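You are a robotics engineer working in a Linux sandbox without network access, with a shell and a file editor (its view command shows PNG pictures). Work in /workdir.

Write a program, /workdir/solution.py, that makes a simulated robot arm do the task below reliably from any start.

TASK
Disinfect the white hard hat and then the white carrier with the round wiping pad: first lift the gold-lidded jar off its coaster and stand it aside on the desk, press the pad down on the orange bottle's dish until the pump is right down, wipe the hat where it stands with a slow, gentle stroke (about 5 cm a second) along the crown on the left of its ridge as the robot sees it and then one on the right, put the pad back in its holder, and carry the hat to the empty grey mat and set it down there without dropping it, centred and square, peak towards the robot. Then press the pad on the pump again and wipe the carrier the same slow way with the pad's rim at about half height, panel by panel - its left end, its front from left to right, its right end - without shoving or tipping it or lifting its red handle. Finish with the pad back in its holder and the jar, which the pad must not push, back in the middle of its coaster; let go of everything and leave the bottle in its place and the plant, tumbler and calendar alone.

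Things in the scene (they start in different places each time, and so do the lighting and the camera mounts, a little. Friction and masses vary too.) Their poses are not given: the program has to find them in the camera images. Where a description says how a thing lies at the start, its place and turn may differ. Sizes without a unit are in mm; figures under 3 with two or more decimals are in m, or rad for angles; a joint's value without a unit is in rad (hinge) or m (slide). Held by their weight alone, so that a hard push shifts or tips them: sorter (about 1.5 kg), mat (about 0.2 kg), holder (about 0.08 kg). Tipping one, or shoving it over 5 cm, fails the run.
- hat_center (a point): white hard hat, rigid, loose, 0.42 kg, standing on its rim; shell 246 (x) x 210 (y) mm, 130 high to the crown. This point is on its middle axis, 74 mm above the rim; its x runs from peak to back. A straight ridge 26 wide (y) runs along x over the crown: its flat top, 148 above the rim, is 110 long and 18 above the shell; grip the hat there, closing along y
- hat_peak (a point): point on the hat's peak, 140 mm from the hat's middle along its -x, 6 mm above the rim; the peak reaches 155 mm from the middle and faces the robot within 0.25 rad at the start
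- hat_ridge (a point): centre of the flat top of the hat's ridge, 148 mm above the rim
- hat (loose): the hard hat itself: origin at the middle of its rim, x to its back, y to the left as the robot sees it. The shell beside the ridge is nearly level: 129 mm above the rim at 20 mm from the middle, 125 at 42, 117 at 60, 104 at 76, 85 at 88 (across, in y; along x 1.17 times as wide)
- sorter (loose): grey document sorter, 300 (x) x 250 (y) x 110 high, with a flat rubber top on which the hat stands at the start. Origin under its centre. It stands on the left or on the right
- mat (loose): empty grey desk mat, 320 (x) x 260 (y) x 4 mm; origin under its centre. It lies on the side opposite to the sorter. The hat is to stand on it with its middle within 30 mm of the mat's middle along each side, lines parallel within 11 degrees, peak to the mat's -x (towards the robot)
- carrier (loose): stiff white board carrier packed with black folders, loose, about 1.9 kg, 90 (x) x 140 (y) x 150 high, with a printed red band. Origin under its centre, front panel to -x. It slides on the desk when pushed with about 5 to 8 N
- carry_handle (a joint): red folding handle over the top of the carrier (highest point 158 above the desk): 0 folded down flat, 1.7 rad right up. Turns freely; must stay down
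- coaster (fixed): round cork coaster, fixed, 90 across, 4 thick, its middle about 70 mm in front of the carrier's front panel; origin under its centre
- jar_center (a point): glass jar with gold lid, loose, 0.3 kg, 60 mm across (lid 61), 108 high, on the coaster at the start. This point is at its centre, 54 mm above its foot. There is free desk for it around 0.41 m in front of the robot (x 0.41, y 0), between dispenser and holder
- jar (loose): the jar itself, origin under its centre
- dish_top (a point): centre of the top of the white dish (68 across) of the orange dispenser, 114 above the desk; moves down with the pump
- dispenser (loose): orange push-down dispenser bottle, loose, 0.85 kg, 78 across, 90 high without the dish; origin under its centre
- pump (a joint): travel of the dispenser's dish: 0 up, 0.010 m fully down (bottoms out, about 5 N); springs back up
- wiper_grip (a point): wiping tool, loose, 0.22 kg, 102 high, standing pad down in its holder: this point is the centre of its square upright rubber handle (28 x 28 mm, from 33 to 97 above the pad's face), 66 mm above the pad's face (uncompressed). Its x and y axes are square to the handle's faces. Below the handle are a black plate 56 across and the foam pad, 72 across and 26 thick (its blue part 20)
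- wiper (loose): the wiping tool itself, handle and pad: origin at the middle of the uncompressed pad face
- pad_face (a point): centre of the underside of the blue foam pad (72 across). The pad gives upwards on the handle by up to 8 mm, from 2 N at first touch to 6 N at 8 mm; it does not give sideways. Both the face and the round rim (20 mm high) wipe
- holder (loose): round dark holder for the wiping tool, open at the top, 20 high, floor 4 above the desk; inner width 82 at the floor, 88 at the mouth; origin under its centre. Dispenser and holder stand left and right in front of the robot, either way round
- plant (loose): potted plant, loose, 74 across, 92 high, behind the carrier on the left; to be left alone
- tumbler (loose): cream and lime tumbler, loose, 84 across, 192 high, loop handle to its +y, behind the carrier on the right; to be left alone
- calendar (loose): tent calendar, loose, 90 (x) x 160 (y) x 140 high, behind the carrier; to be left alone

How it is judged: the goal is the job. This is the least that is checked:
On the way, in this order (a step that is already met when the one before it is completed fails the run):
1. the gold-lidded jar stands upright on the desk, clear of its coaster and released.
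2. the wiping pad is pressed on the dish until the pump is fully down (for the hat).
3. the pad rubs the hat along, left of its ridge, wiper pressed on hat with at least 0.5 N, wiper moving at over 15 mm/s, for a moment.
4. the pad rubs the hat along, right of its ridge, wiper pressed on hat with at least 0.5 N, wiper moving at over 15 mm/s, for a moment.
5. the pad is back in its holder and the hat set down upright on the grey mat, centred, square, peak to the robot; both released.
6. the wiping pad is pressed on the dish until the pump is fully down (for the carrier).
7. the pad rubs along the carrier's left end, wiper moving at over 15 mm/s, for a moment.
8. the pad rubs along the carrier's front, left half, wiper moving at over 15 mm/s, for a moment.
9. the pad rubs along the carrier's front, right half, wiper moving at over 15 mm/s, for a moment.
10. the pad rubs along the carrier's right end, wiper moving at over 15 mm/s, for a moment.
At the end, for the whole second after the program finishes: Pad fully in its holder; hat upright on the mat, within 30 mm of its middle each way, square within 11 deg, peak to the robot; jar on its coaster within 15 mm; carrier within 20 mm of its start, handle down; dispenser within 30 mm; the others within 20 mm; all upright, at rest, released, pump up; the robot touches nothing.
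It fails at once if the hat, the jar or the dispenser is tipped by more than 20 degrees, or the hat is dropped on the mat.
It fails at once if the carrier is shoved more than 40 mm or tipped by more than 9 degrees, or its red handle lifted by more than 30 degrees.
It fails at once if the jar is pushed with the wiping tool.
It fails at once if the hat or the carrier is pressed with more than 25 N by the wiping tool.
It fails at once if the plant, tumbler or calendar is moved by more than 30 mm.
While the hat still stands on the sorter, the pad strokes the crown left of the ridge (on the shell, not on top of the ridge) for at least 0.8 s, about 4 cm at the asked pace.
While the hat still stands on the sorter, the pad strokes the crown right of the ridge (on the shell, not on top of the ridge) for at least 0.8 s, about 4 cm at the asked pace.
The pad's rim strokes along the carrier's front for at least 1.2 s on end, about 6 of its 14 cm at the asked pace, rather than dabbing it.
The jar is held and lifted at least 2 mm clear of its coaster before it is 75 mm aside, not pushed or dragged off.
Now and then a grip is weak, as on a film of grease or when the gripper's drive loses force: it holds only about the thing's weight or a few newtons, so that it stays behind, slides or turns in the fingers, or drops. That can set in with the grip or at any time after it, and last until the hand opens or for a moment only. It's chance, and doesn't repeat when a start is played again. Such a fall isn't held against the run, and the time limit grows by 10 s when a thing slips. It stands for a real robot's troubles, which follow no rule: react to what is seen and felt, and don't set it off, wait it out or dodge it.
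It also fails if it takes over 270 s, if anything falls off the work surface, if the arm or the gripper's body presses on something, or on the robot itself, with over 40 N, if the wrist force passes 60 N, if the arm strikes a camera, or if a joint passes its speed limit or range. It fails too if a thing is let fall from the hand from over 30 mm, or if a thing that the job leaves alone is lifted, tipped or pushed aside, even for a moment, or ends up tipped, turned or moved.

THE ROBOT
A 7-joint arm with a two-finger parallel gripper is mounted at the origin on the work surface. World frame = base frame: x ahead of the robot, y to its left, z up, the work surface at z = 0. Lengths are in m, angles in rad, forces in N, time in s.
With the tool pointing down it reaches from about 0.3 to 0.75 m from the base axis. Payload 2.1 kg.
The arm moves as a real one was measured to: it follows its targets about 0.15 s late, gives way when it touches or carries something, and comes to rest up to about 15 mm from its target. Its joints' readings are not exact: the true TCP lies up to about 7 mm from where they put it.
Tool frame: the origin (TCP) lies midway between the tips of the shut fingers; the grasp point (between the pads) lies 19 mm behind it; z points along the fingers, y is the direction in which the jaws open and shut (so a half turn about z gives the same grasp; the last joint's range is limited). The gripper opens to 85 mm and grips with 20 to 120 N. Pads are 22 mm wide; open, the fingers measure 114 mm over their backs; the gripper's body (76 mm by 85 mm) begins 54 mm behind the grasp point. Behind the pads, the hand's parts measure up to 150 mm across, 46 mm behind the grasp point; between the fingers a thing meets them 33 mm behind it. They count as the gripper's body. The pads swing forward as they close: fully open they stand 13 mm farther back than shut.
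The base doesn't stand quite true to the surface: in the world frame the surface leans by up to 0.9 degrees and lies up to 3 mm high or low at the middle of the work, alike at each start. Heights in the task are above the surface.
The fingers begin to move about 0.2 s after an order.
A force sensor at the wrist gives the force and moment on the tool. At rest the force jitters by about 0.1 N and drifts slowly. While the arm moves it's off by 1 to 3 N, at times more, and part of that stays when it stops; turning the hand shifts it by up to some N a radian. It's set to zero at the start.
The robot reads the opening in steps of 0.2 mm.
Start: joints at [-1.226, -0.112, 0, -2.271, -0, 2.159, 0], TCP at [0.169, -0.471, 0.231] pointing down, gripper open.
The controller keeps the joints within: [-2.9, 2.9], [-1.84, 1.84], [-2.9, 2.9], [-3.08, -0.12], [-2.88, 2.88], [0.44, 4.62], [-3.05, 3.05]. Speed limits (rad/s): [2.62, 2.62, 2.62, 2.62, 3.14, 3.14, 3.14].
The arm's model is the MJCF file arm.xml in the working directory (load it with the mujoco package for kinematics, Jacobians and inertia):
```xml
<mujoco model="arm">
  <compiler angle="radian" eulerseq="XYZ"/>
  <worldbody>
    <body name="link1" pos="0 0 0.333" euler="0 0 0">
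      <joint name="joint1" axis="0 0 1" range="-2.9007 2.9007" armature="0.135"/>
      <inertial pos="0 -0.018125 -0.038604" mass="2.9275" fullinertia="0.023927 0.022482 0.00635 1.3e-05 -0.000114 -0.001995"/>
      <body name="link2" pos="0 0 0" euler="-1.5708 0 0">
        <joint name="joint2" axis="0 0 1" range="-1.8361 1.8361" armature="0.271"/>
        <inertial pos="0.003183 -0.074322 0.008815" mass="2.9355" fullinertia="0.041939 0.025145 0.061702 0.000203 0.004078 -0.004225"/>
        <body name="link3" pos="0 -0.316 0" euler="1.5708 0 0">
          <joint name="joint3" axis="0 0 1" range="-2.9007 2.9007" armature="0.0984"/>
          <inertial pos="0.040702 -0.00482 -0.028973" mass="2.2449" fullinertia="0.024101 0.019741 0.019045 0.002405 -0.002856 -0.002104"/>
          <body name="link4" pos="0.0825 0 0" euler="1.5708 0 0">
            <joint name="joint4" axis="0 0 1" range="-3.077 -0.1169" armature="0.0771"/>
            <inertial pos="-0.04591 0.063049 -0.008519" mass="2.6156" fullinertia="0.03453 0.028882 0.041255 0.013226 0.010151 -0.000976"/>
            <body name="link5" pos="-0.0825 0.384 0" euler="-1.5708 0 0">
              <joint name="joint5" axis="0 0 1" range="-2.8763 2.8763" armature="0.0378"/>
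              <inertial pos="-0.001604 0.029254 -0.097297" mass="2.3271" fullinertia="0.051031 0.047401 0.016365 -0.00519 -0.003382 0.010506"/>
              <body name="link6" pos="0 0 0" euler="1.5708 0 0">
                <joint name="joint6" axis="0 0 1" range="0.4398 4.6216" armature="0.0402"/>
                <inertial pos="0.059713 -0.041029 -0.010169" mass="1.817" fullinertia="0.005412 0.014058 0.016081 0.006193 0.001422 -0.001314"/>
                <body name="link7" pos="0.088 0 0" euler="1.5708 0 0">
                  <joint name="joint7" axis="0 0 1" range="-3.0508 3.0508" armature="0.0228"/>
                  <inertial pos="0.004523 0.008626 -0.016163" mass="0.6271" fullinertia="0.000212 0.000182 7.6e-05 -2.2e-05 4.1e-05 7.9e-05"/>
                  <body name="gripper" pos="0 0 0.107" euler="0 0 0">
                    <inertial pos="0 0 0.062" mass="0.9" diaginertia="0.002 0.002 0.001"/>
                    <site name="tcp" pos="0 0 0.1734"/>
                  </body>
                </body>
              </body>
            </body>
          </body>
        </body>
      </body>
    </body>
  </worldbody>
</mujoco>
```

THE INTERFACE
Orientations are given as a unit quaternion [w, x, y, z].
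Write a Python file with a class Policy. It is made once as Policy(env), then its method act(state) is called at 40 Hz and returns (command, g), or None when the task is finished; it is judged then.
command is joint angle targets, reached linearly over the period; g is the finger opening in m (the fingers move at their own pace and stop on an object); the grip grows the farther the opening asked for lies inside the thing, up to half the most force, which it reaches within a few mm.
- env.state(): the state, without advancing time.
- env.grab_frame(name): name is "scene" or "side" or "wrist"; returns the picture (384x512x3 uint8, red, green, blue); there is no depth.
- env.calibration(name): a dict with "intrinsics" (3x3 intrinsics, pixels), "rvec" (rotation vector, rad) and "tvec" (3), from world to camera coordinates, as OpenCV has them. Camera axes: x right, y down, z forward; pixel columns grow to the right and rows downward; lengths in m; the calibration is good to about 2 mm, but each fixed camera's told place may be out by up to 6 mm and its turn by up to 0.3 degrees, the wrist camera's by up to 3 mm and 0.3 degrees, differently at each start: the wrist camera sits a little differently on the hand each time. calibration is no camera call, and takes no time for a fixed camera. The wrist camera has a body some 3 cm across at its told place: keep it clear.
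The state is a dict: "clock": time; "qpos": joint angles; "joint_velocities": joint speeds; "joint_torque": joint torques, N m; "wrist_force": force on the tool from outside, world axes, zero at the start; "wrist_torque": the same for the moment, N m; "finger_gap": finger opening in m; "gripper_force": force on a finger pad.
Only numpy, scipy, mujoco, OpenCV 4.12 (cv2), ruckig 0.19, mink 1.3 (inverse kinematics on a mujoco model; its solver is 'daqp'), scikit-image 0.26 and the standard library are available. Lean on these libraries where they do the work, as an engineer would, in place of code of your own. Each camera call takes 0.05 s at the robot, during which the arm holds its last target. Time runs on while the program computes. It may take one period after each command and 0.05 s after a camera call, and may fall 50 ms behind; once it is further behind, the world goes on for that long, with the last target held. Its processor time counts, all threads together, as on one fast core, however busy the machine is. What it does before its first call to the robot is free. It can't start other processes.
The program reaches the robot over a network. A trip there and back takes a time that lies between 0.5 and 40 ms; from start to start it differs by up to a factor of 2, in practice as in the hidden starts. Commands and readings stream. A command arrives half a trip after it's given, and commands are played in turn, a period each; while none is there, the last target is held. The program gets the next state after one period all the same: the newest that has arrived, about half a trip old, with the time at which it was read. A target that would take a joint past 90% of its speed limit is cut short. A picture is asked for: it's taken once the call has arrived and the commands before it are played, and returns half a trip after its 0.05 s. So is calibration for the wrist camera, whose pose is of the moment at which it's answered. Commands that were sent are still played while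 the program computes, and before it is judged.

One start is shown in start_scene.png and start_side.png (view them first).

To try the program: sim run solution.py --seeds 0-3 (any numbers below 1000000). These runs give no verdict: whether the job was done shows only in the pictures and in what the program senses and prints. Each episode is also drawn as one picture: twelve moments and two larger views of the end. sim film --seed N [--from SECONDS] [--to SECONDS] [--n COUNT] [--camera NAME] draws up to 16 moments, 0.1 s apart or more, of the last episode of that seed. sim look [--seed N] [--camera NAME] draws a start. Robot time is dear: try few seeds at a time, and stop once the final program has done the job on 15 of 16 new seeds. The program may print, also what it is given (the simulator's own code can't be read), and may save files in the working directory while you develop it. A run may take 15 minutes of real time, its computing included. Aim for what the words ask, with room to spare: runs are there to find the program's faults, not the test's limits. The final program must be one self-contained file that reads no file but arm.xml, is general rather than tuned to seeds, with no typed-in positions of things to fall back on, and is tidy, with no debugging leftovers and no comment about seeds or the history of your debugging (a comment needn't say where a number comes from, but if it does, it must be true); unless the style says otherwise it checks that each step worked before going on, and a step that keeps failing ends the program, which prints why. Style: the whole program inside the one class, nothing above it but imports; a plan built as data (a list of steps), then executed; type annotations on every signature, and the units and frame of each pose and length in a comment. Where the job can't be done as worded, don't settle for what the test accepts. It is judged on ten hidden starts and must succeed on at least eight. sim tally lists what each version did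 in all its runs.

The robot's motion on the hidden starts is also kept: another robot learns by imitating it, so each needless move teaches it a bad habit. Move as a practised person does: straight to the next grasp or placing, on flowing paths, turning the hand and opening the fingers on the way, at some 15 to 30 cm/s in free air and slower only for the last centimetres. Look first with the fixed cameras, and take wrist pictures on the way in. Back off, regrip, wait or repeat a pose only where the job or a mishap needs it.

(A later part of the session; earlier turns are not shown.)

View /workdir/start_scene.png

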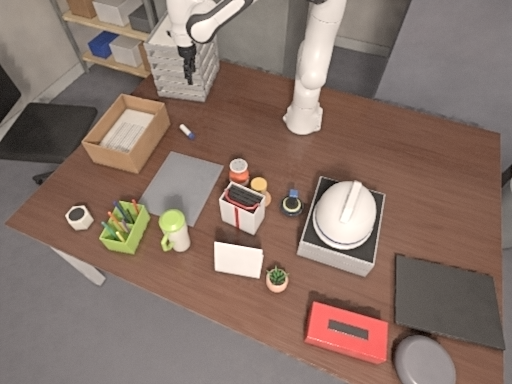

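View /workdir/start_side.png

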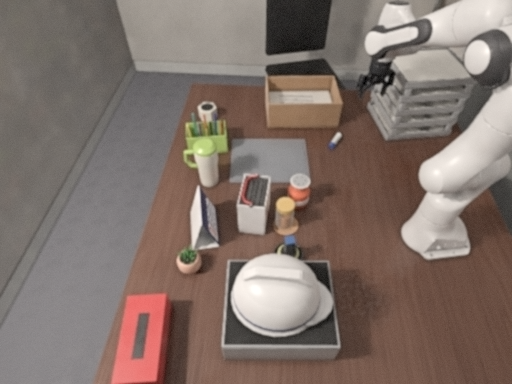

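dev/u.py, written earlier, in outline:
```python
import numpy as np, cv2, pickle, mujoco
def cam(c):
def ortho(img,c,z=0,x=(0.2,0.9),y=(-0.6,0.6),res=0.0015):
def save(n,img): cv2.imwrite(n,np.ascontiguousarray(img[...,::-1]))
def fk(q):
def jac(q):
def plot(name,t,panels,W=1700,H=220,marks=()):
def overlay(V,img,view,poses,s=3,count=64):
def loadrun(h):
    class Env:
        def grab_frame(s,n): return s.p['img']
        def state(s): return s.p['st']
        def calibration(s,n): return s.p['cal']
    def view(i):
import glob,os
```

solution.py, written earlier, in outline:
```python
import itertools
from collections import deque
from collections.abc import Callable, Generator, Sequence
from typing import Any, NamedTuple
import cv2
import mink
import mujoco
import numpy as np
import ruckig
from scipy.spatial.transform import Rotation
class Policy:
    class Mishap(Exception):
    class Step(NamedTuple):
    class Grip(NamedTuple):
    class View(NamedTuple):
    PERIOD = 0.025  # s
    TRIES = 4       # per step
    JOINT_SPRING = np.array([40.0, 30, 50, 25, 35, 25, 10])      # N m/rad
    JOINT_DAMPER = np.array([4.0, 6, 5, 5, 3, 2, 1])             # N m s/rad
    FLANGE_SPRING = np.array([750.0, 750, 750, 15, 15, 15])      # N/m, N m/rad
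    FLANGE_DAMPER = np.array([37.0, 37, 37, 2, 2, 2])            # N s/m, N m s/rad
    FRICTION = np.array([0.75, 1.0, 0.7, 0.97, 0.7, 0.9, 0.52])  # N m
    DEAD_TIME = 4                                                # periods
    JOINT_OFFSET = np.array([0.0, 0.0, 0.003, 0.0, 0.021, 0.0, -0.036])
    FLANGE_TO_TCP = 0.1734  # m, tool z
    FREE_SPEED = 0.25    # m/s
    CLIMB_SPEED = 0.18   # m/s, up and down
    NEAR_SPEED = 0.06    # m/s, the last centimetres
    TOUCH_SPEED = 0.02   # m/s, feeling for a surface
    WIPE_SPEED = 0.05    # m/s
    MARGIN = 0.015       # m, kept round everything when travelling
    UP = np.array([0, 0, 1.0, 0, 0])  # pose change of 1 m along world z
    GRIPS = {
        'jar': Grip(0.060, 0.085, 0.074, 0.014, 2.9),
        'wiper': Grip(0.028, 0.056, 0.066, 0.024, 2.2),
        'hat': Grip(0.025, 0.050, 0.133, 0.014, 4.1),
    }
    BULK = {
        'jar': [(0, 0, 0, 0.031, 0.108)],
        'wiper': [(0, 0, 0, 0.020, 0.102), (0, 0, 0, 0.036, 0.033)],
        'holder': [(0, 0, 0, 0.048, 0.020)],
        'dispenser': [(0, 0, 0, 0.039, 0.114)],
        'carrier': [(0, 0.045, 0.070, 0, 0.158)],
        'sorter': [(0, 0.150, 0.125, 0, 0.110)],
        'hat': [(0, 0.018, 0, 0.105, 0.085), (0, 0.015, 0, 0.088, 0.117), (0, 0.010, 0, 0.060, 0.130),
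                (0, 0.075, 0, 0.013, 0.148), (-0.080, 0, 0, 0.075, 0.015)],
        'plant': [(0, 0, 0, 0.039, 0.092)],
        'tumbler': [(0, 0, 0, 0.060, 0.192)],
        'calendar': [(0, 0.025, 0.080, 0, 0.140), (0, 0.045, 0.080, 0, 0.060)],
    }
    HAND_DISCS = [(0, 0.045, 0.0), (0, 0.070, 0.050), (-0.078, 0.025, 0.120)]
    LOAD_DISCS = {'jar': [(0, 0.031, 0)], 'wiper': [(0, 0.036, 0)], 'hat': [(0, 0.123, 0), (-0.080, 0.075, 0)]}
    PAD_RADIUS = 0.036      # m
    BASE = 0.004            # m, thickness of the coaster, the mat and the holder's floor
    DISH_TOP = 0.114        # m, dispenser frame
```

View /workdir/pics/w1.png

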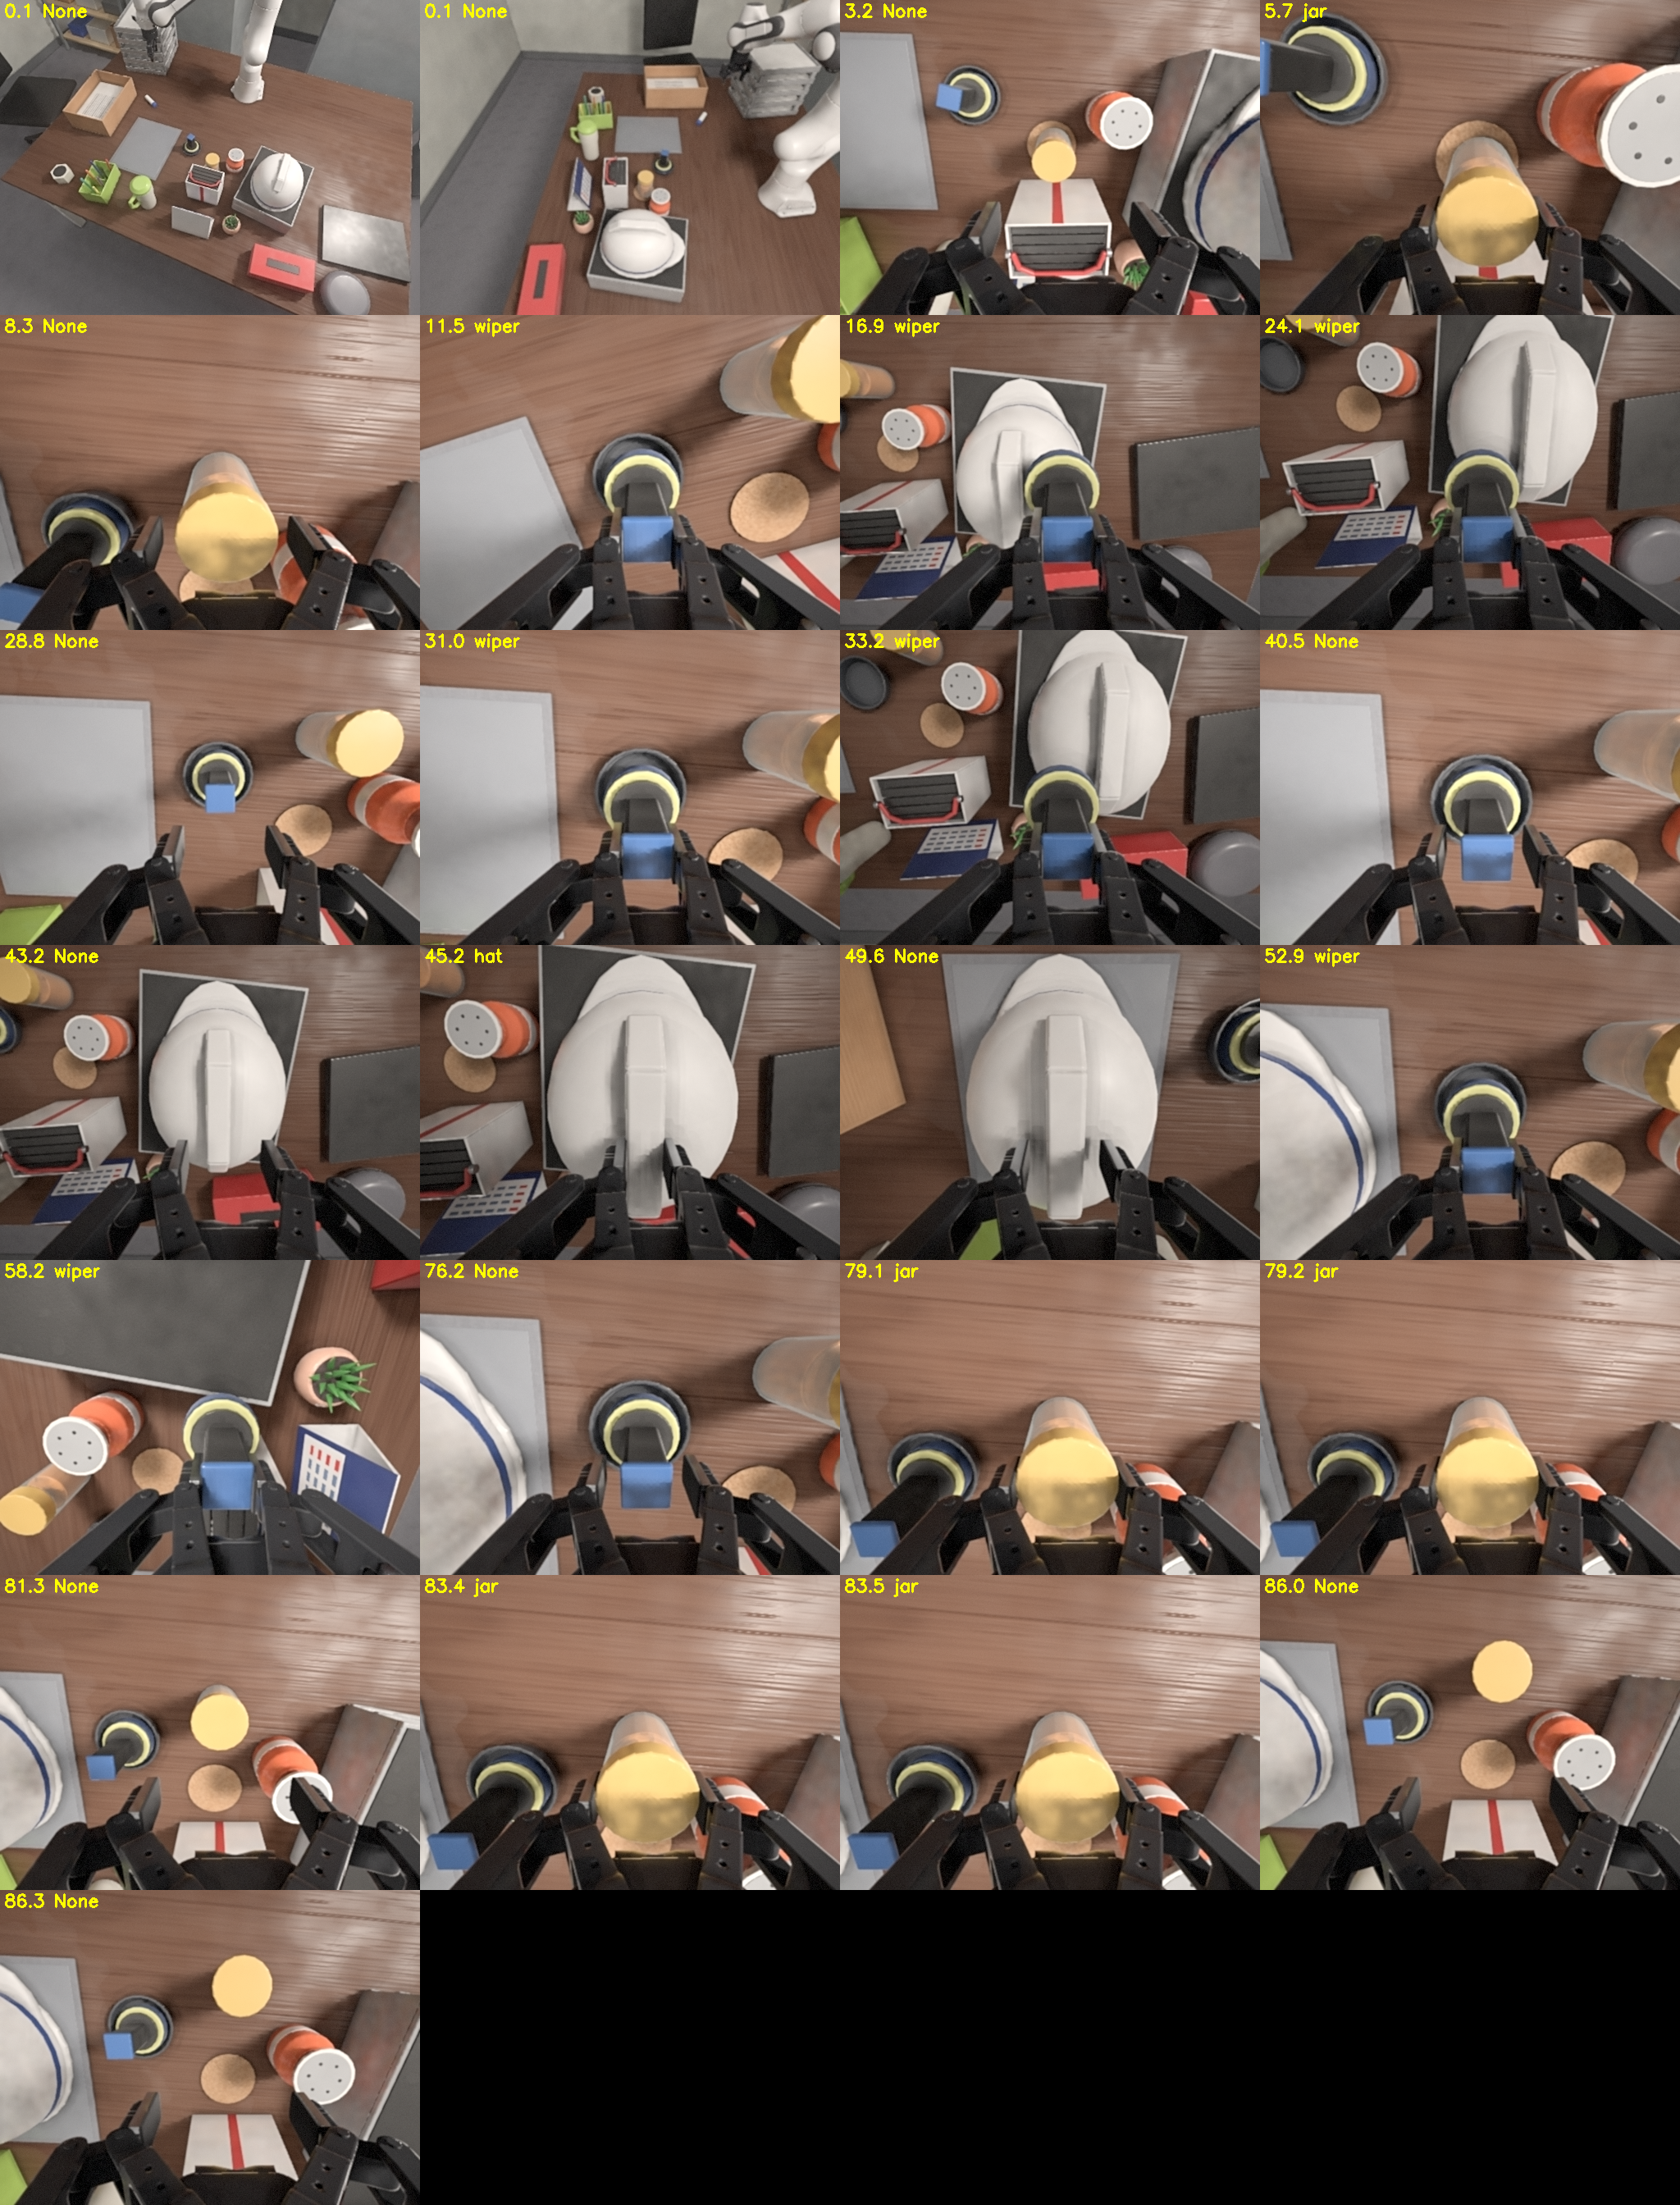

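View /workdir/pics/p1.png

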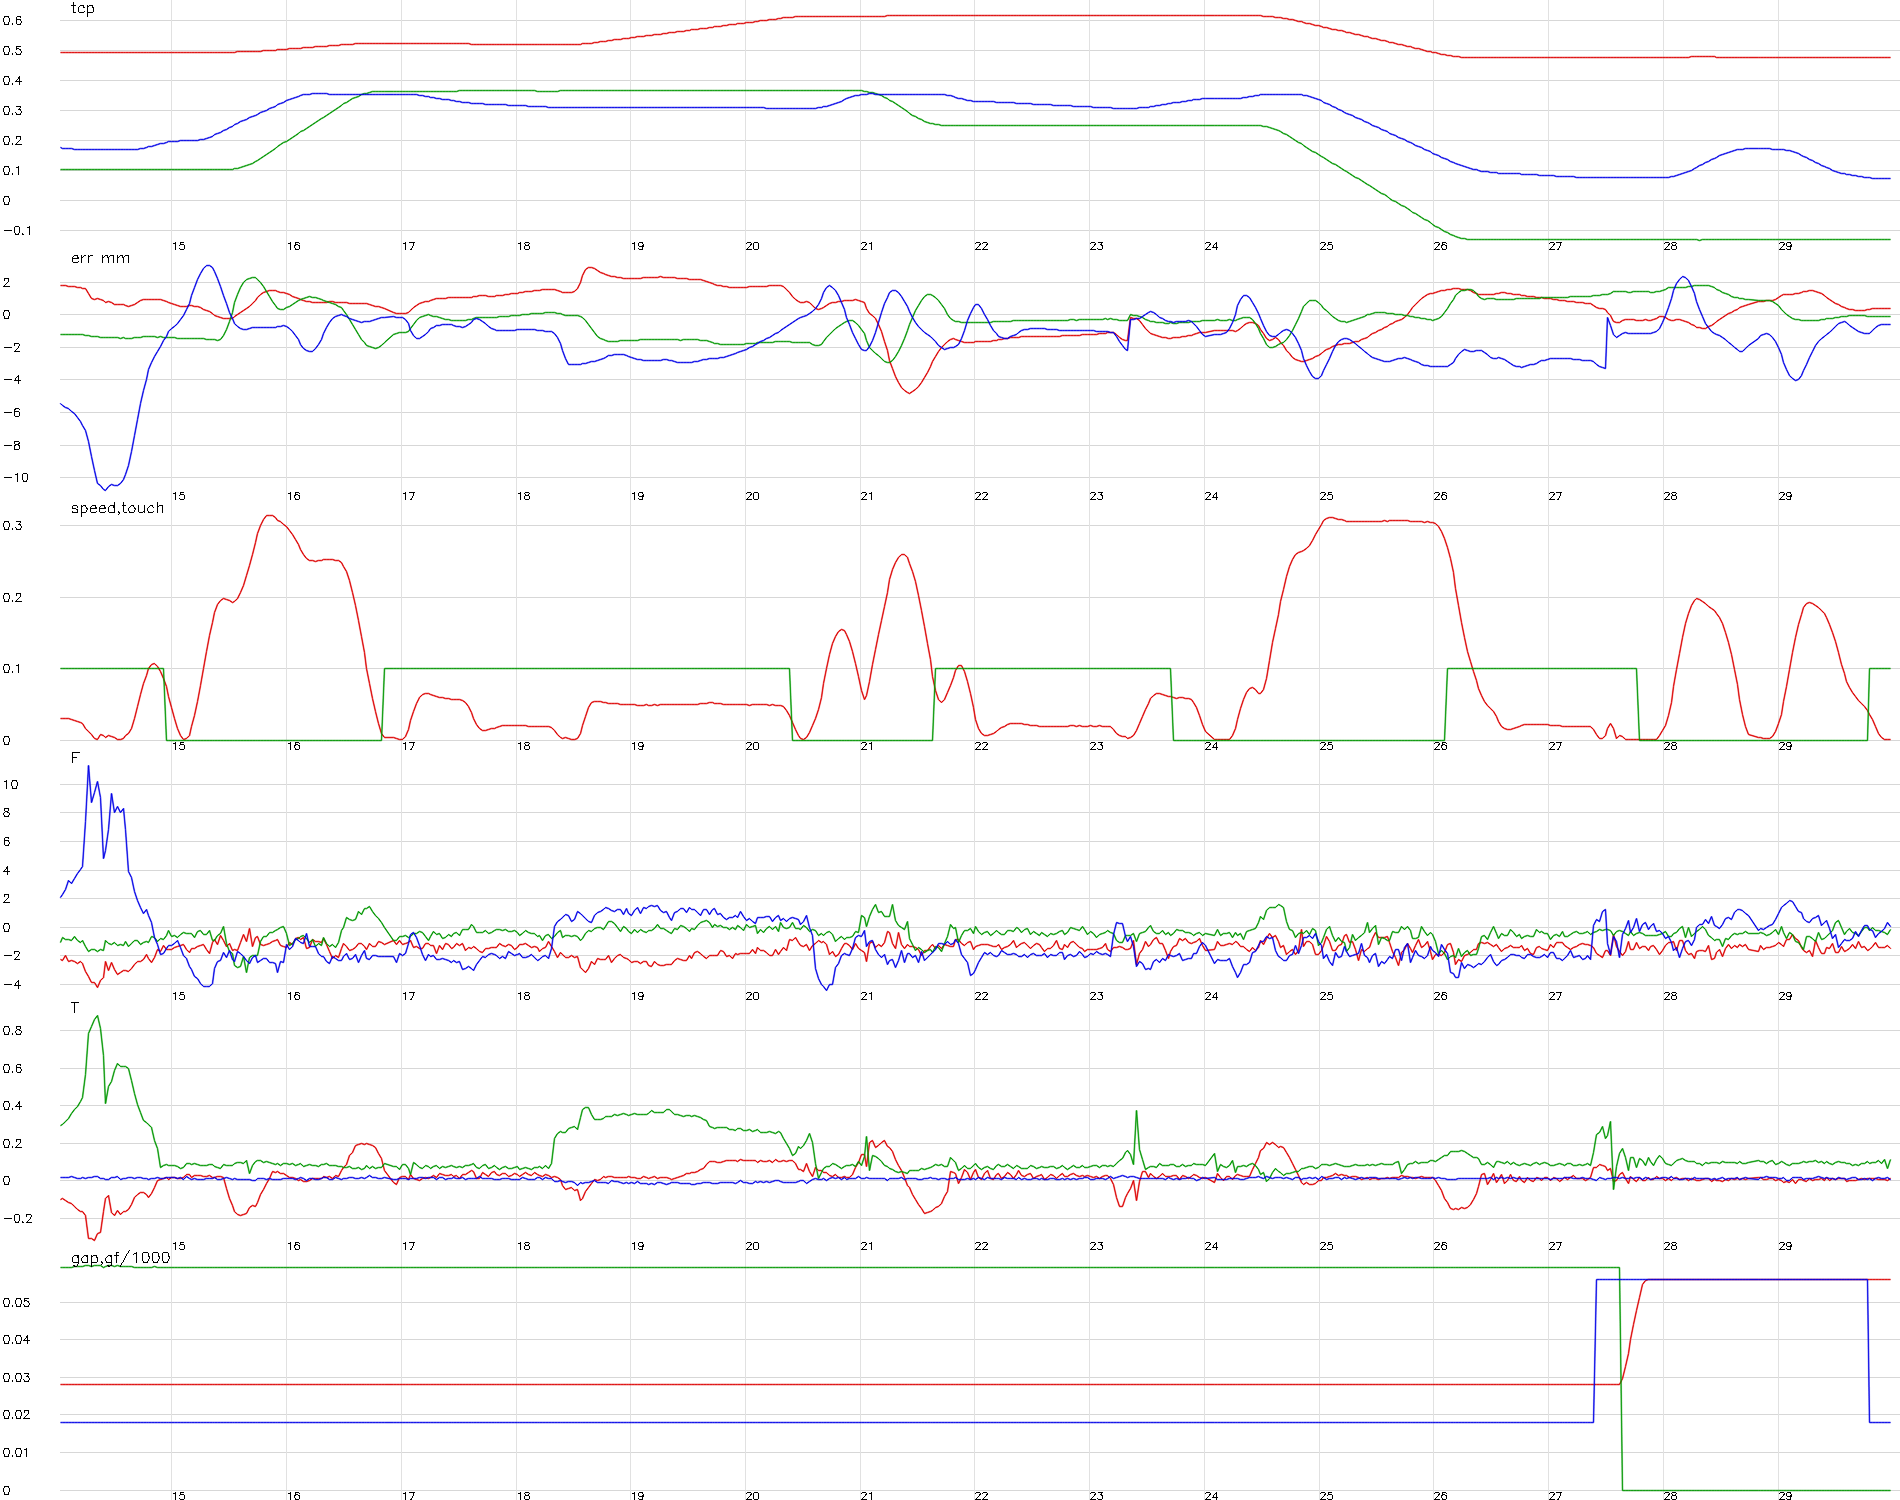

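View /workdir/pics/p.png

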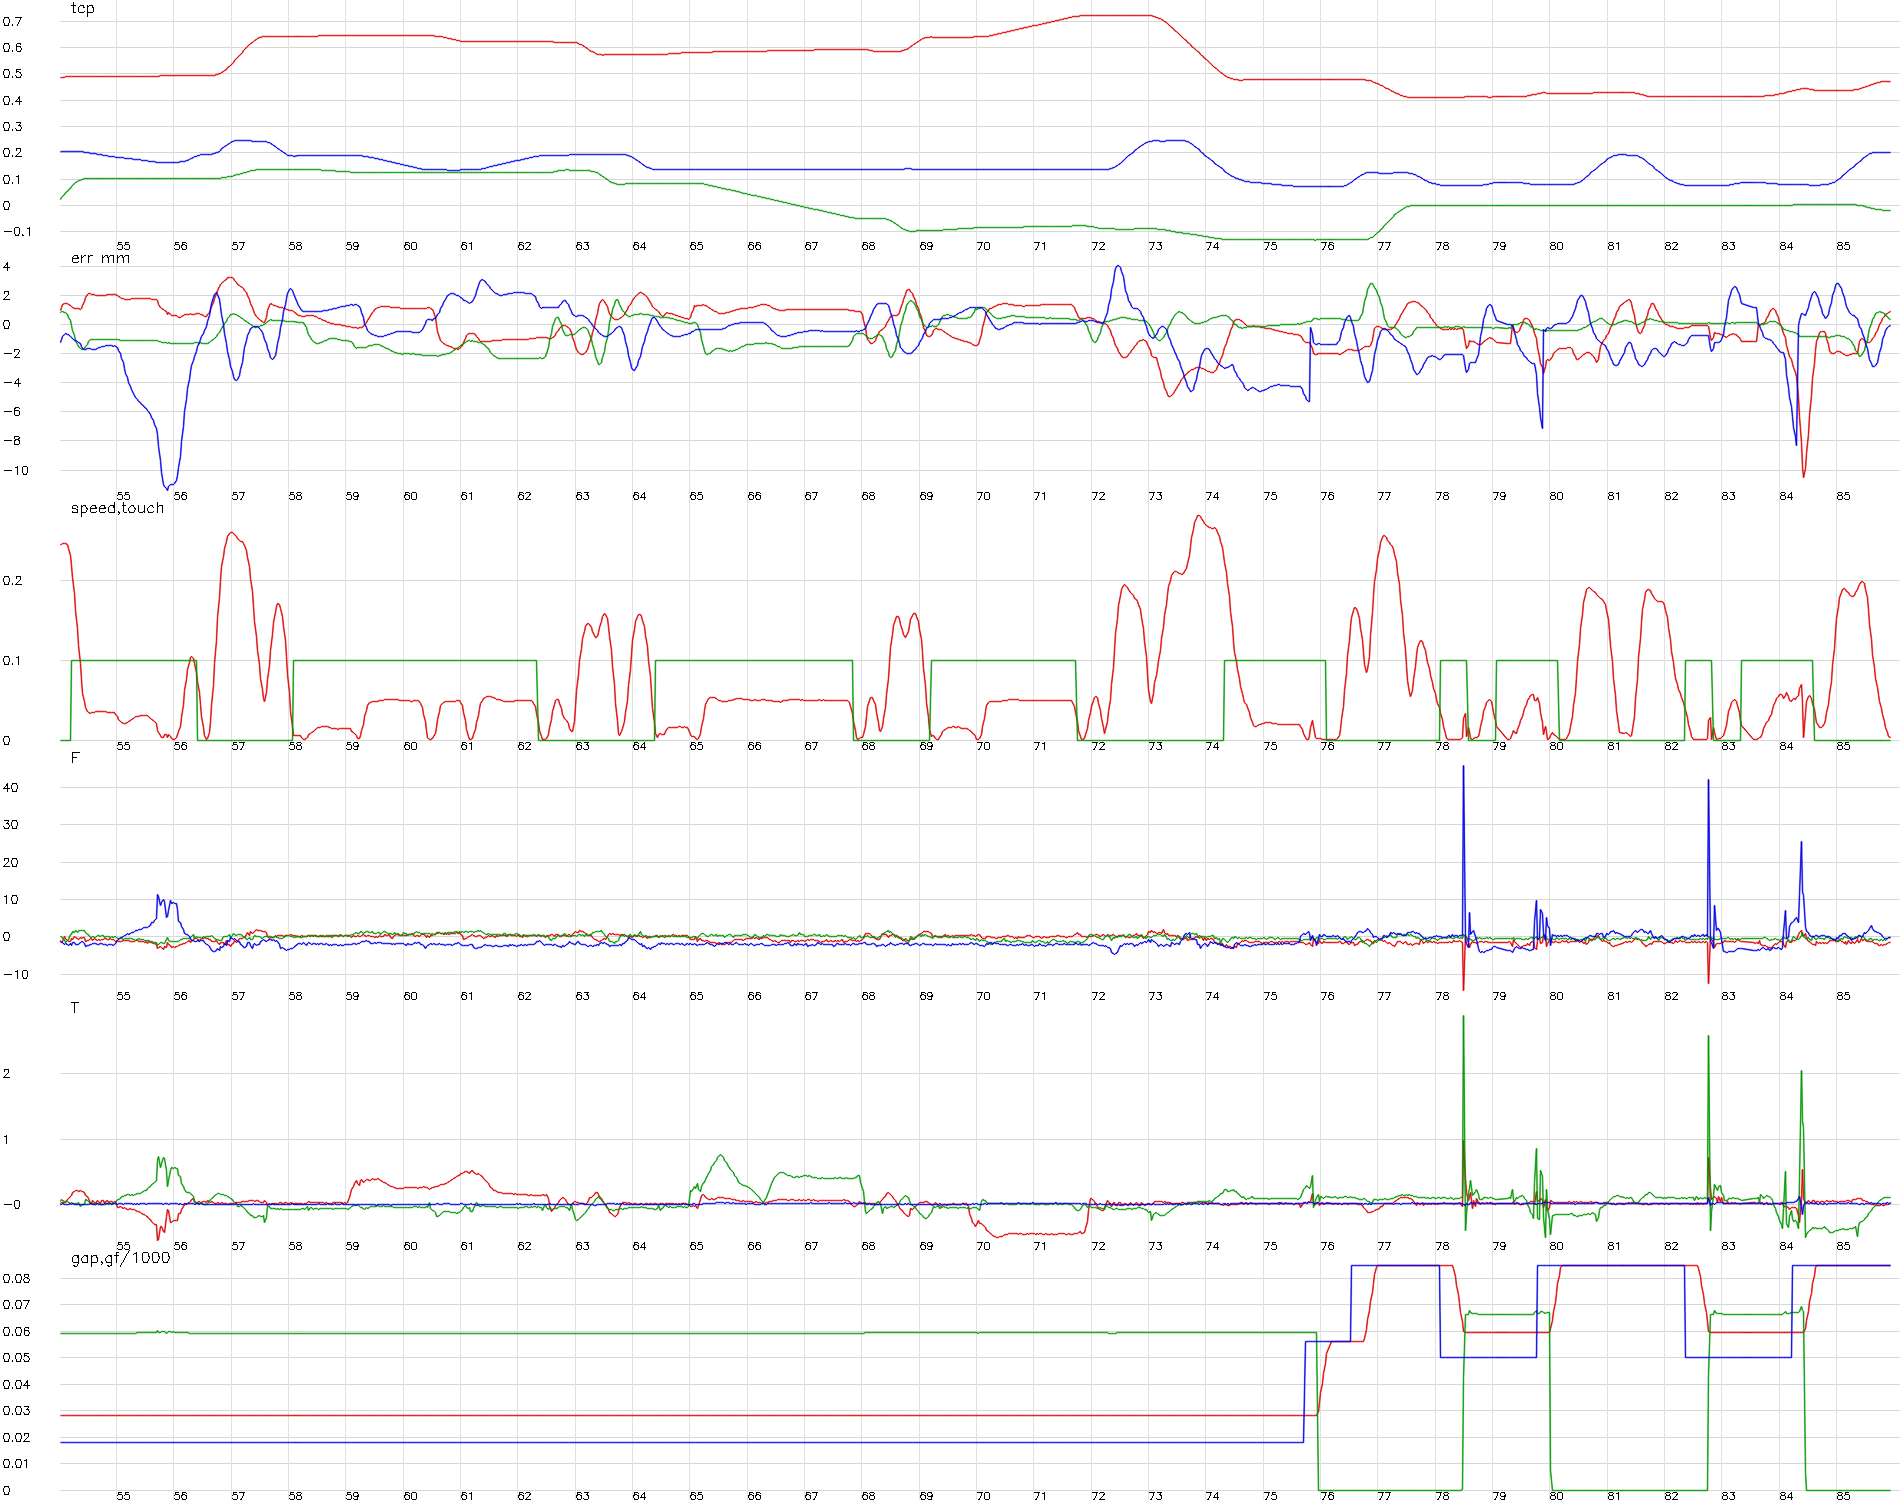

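```bash
cd /workdir; cat > dev/ba2.py <<'E'
import sys,glob,time; sys.path.insert(0,'dev'); sys.path.insert(0,'.')
from u import *
from scipy.optimize import least_squares
from scipy.spatial.transform import Rotation as Rot
def box(hx,hy,z): return np.array([[a*hx,b*hy,z] for a in(1,-1) for b in (1,-1)])
KP={'coaster':np.array([[0,0,.004]]),'dispenser':np.array([[0,0,.114]]),'holder':np.array([[0,0,.015]]),'hat':np.array([[0,0,.06]]),'sorter':np.array([[0,0,.11]]),'carrier':np.array([[0,0,.13]])}
names=list(KP); runs=[]
for h in sys.argv[1:]:
    d,P,view=loadrun(h); obs=[]; base=d['pics'][7]['poses']; zs={n:[] for n in names}; moved=False
    for i,p in enumerate(d['pics']):
        if i<2: continue
        v=view(i); moved|=p['held']=='hat'
        if abs(p['st']['joint_velocities']).max()>0.06: continue
        for n in names:
            if n=='hat' and moved: continue
            g=np.r_[base[n],0][:5]; uv=P.project(v,g[:3]+KP[n][0])
            if not(30<uv[0]<480 and 30<uv[1]<290): continue
            r,q=P.fit(n,[v],P.search(n,[v],g,.012,.002),0.01)
            if q>(0.95 if n in('coaster','dispenser','holder') else .75) and np.linalg.norm((r-g)[:2])<.015: obs.append((p['st']['qpos'],n,P.project(v,r[:3]+KP[n][0]),1 if n in('coaster','dispenser') else .4)); zs[n].append(r[2])
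    runs.append((obs,np.array([base[n][:3] for n in names]),d['camera'],d['K'],zs))
N=6+3*len(names)
def res(x):
    out=[(x[:7]-P.JOINT_OFFSET)/0.01]
    for k,(obs,base,C,K,_) in enumerate(runs):
        y=x[7+k*N:7+(k+1)*N]; pos=y[6:].reshape(-1,3)
        for q,n,uv,w in obs:
            pp,Rt=fk(q+x[:7]); Rc=Rt@C[:3,:3]@Rot.from_rotvec(y[3:6]).as_matrix(); pc=pp+Rt@(C[:3,3]+y[:3]); Q=K@(Rc.T@(pos[names.index(n)]+KP[n][0]-pc)); out.append(w*(Q[:2]/Q[2]-uv)/0.5)
        out+=[y[:3]/.0015,y[3:6]/.003,(pos-base).ravel()/.02]
    return np.hstack(out)
x0=np.hstack([P.JOINT_OFFSET]+[np.r_[np.zeros(6),r[1].ravel()] for r in runs])
s=least_squares(res,x0,loss='soft_l1',x_scale=.01); sd=np.sqrt(np.diag(np.linalg.inv(s.jac.T@s.jac)))
print(s.cost,np.sum(res(x0)**2)/2,len(s.fun)); print('dq',s.x[:7]*1000,sd[:7]*1000)
for k,r in enumerate(runs):
    y=s.x[7+k*N:7+(k+1)*N]; print('cam',y[:6]*1000)
    for j,n in enumerate(names): print('  ',n,y[6+3*j:9+3*j]*1000,'sd',(sd[7+k*N+8+3*j]*1000).round(1),'d',(y[6+3*j:9+3*j]-r[1][j])*1000,'size z',np.round(np.array(r[4][n])*1000,0))
E
python dev/ba2.py 7912 4823 9011
cat > dev/fr.py <<'E'
import sys; sys.path.insert(0,'dev'); sys.path.insert(0,'.')
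from u import *
from solution import Policy
pan=[]
for h in sys.argv[1:]:
    d=rd(h); t0=[n[0] for n in d['notes'] if n[1]=="wipe the carrier's front"][-1]; L=[l for l in d['log'] if l[0]['clock']>t0][:260]
    T=np.array([l[0]['wrist_torque'] for l in L])/.23; v=np.array([l[0]['joint_velocities'] for l in L]); 
    pan+=[(h+' F',np.clip(T[:,:2],-1,5)),('v2,4,6',np.clip(v[:,[1,3,5]],-.04,.04))]
plot('pics/p1.png',np.arange(260)/40,pan,H=190)
d=rd(sys.argv[1]); L=d['log']; t=[l[0]['clock'] for l in L]
plot('pics/p.png',t,[('trim',[l[5] for l in L]),('trim246',[l[5][[1,3,5]] for l in L]),('tg',[l[2][:3] for l in L])])
E
python dev/fr.py 4823 7912 9011
```

View /workdir/pics/p1.png

View /workdir/pics/p.png

```text
5.90107884242955 126.38164713756305 181
dq [ -1.599  -0.747   3.694  -1.438  22.285  -5.956 -39.317] [7.151 6.601 3.66  3.812 2.109 3.508 4.055]
cam [-1.497  0.903  0.017  1.997  1.15   2.017]
   coaster [552.      7.276   3.225] sd 2.9 d [-6.556 -0.675 -0.537] size z [-1. -2. -3. -4. -2. -4. -6.  0.  1.  1.]
   dispenser [488.541 101.227   4.264] sd 2.8 d [-5.429 -0.846  0.386] size z [ 5.  3.  3.  4.  3.  0. -0.  4. -2. -2.]
   holder [ 476.73  -129.632    3.992] sd 20.0 d [0. 0. 0.] size z []
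   hat [563.371 304.767 116.679] sd 5.2 d [-4.922 -2.638 -1.294] size z [118. 116. 116. 117.]
   sorter [551.813 301.104   4.456] sd 12.3 d [-5.425 -1.995  0.266] size z [4. 4.]
   carrier [664.905  25.799   5.218] sd 6.7 d [-6.375  0.485  1.038] size z [7. 3. 4. 5.]
cam [-1.267 -2.02   0.04   1.309  1.752 -0.792]
   coaster [565.732  36.884   4.536] sd 3.4 d [-6.968  3.277  2.685] size z [ 3. -1. -2.]
   dispenser [ 417.324 -191.89     3.172] sd 3.5 d [-4.443  2.657  1.422] size z [-1. -5. -6.]
   holder [485.903 121.912   5.463] sd 16.4 d [-7.169  3.173  3.563] size z [3.]
   hat [ 517.781 -392.5    109.908] sd 8.8 d [-4.604  4.79  -0.398] size z [111. 110.]
   sorter [ 530.409 -394.46    -2.705] sd 19.4 d [-4.022  5.811 -0.885] size z [-1.]
   carrier [689.708  34.878   2.46 ] sd 20.0 d [0. 0. 0.] size z []
cam [ 0.131 -0.11  -0.018 -0.72  -0.247 -0.698]
   coaster [560.241 -29.552   0.88 ] sd 4.5 d [-3.517  0.042  0.631] size z [-8. -0. -7. -1. -1.]
   dispenser [ 483.555 -142.57     0.067] sd 18.7 d [-2.552  0.039 -0.114] size z [-0.]
   holder [484.206 143.88    0.289] sd 20.0 d [0. 0. 0.] size z []
   hat [533.789 358.174 114.218] sd 10.3 d [-1.679 -2.033 -1.002] size z [115. 115.]
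   sorter [529.893 358.488   1.817] sd 12.6 d [-2.102 -2.138 -0.444] size z [2. 3.]
   carrier [674.342 -13.336  -1.211] sd 16.5 d [-2.378  0.227 -1.682] size z [2.]
```

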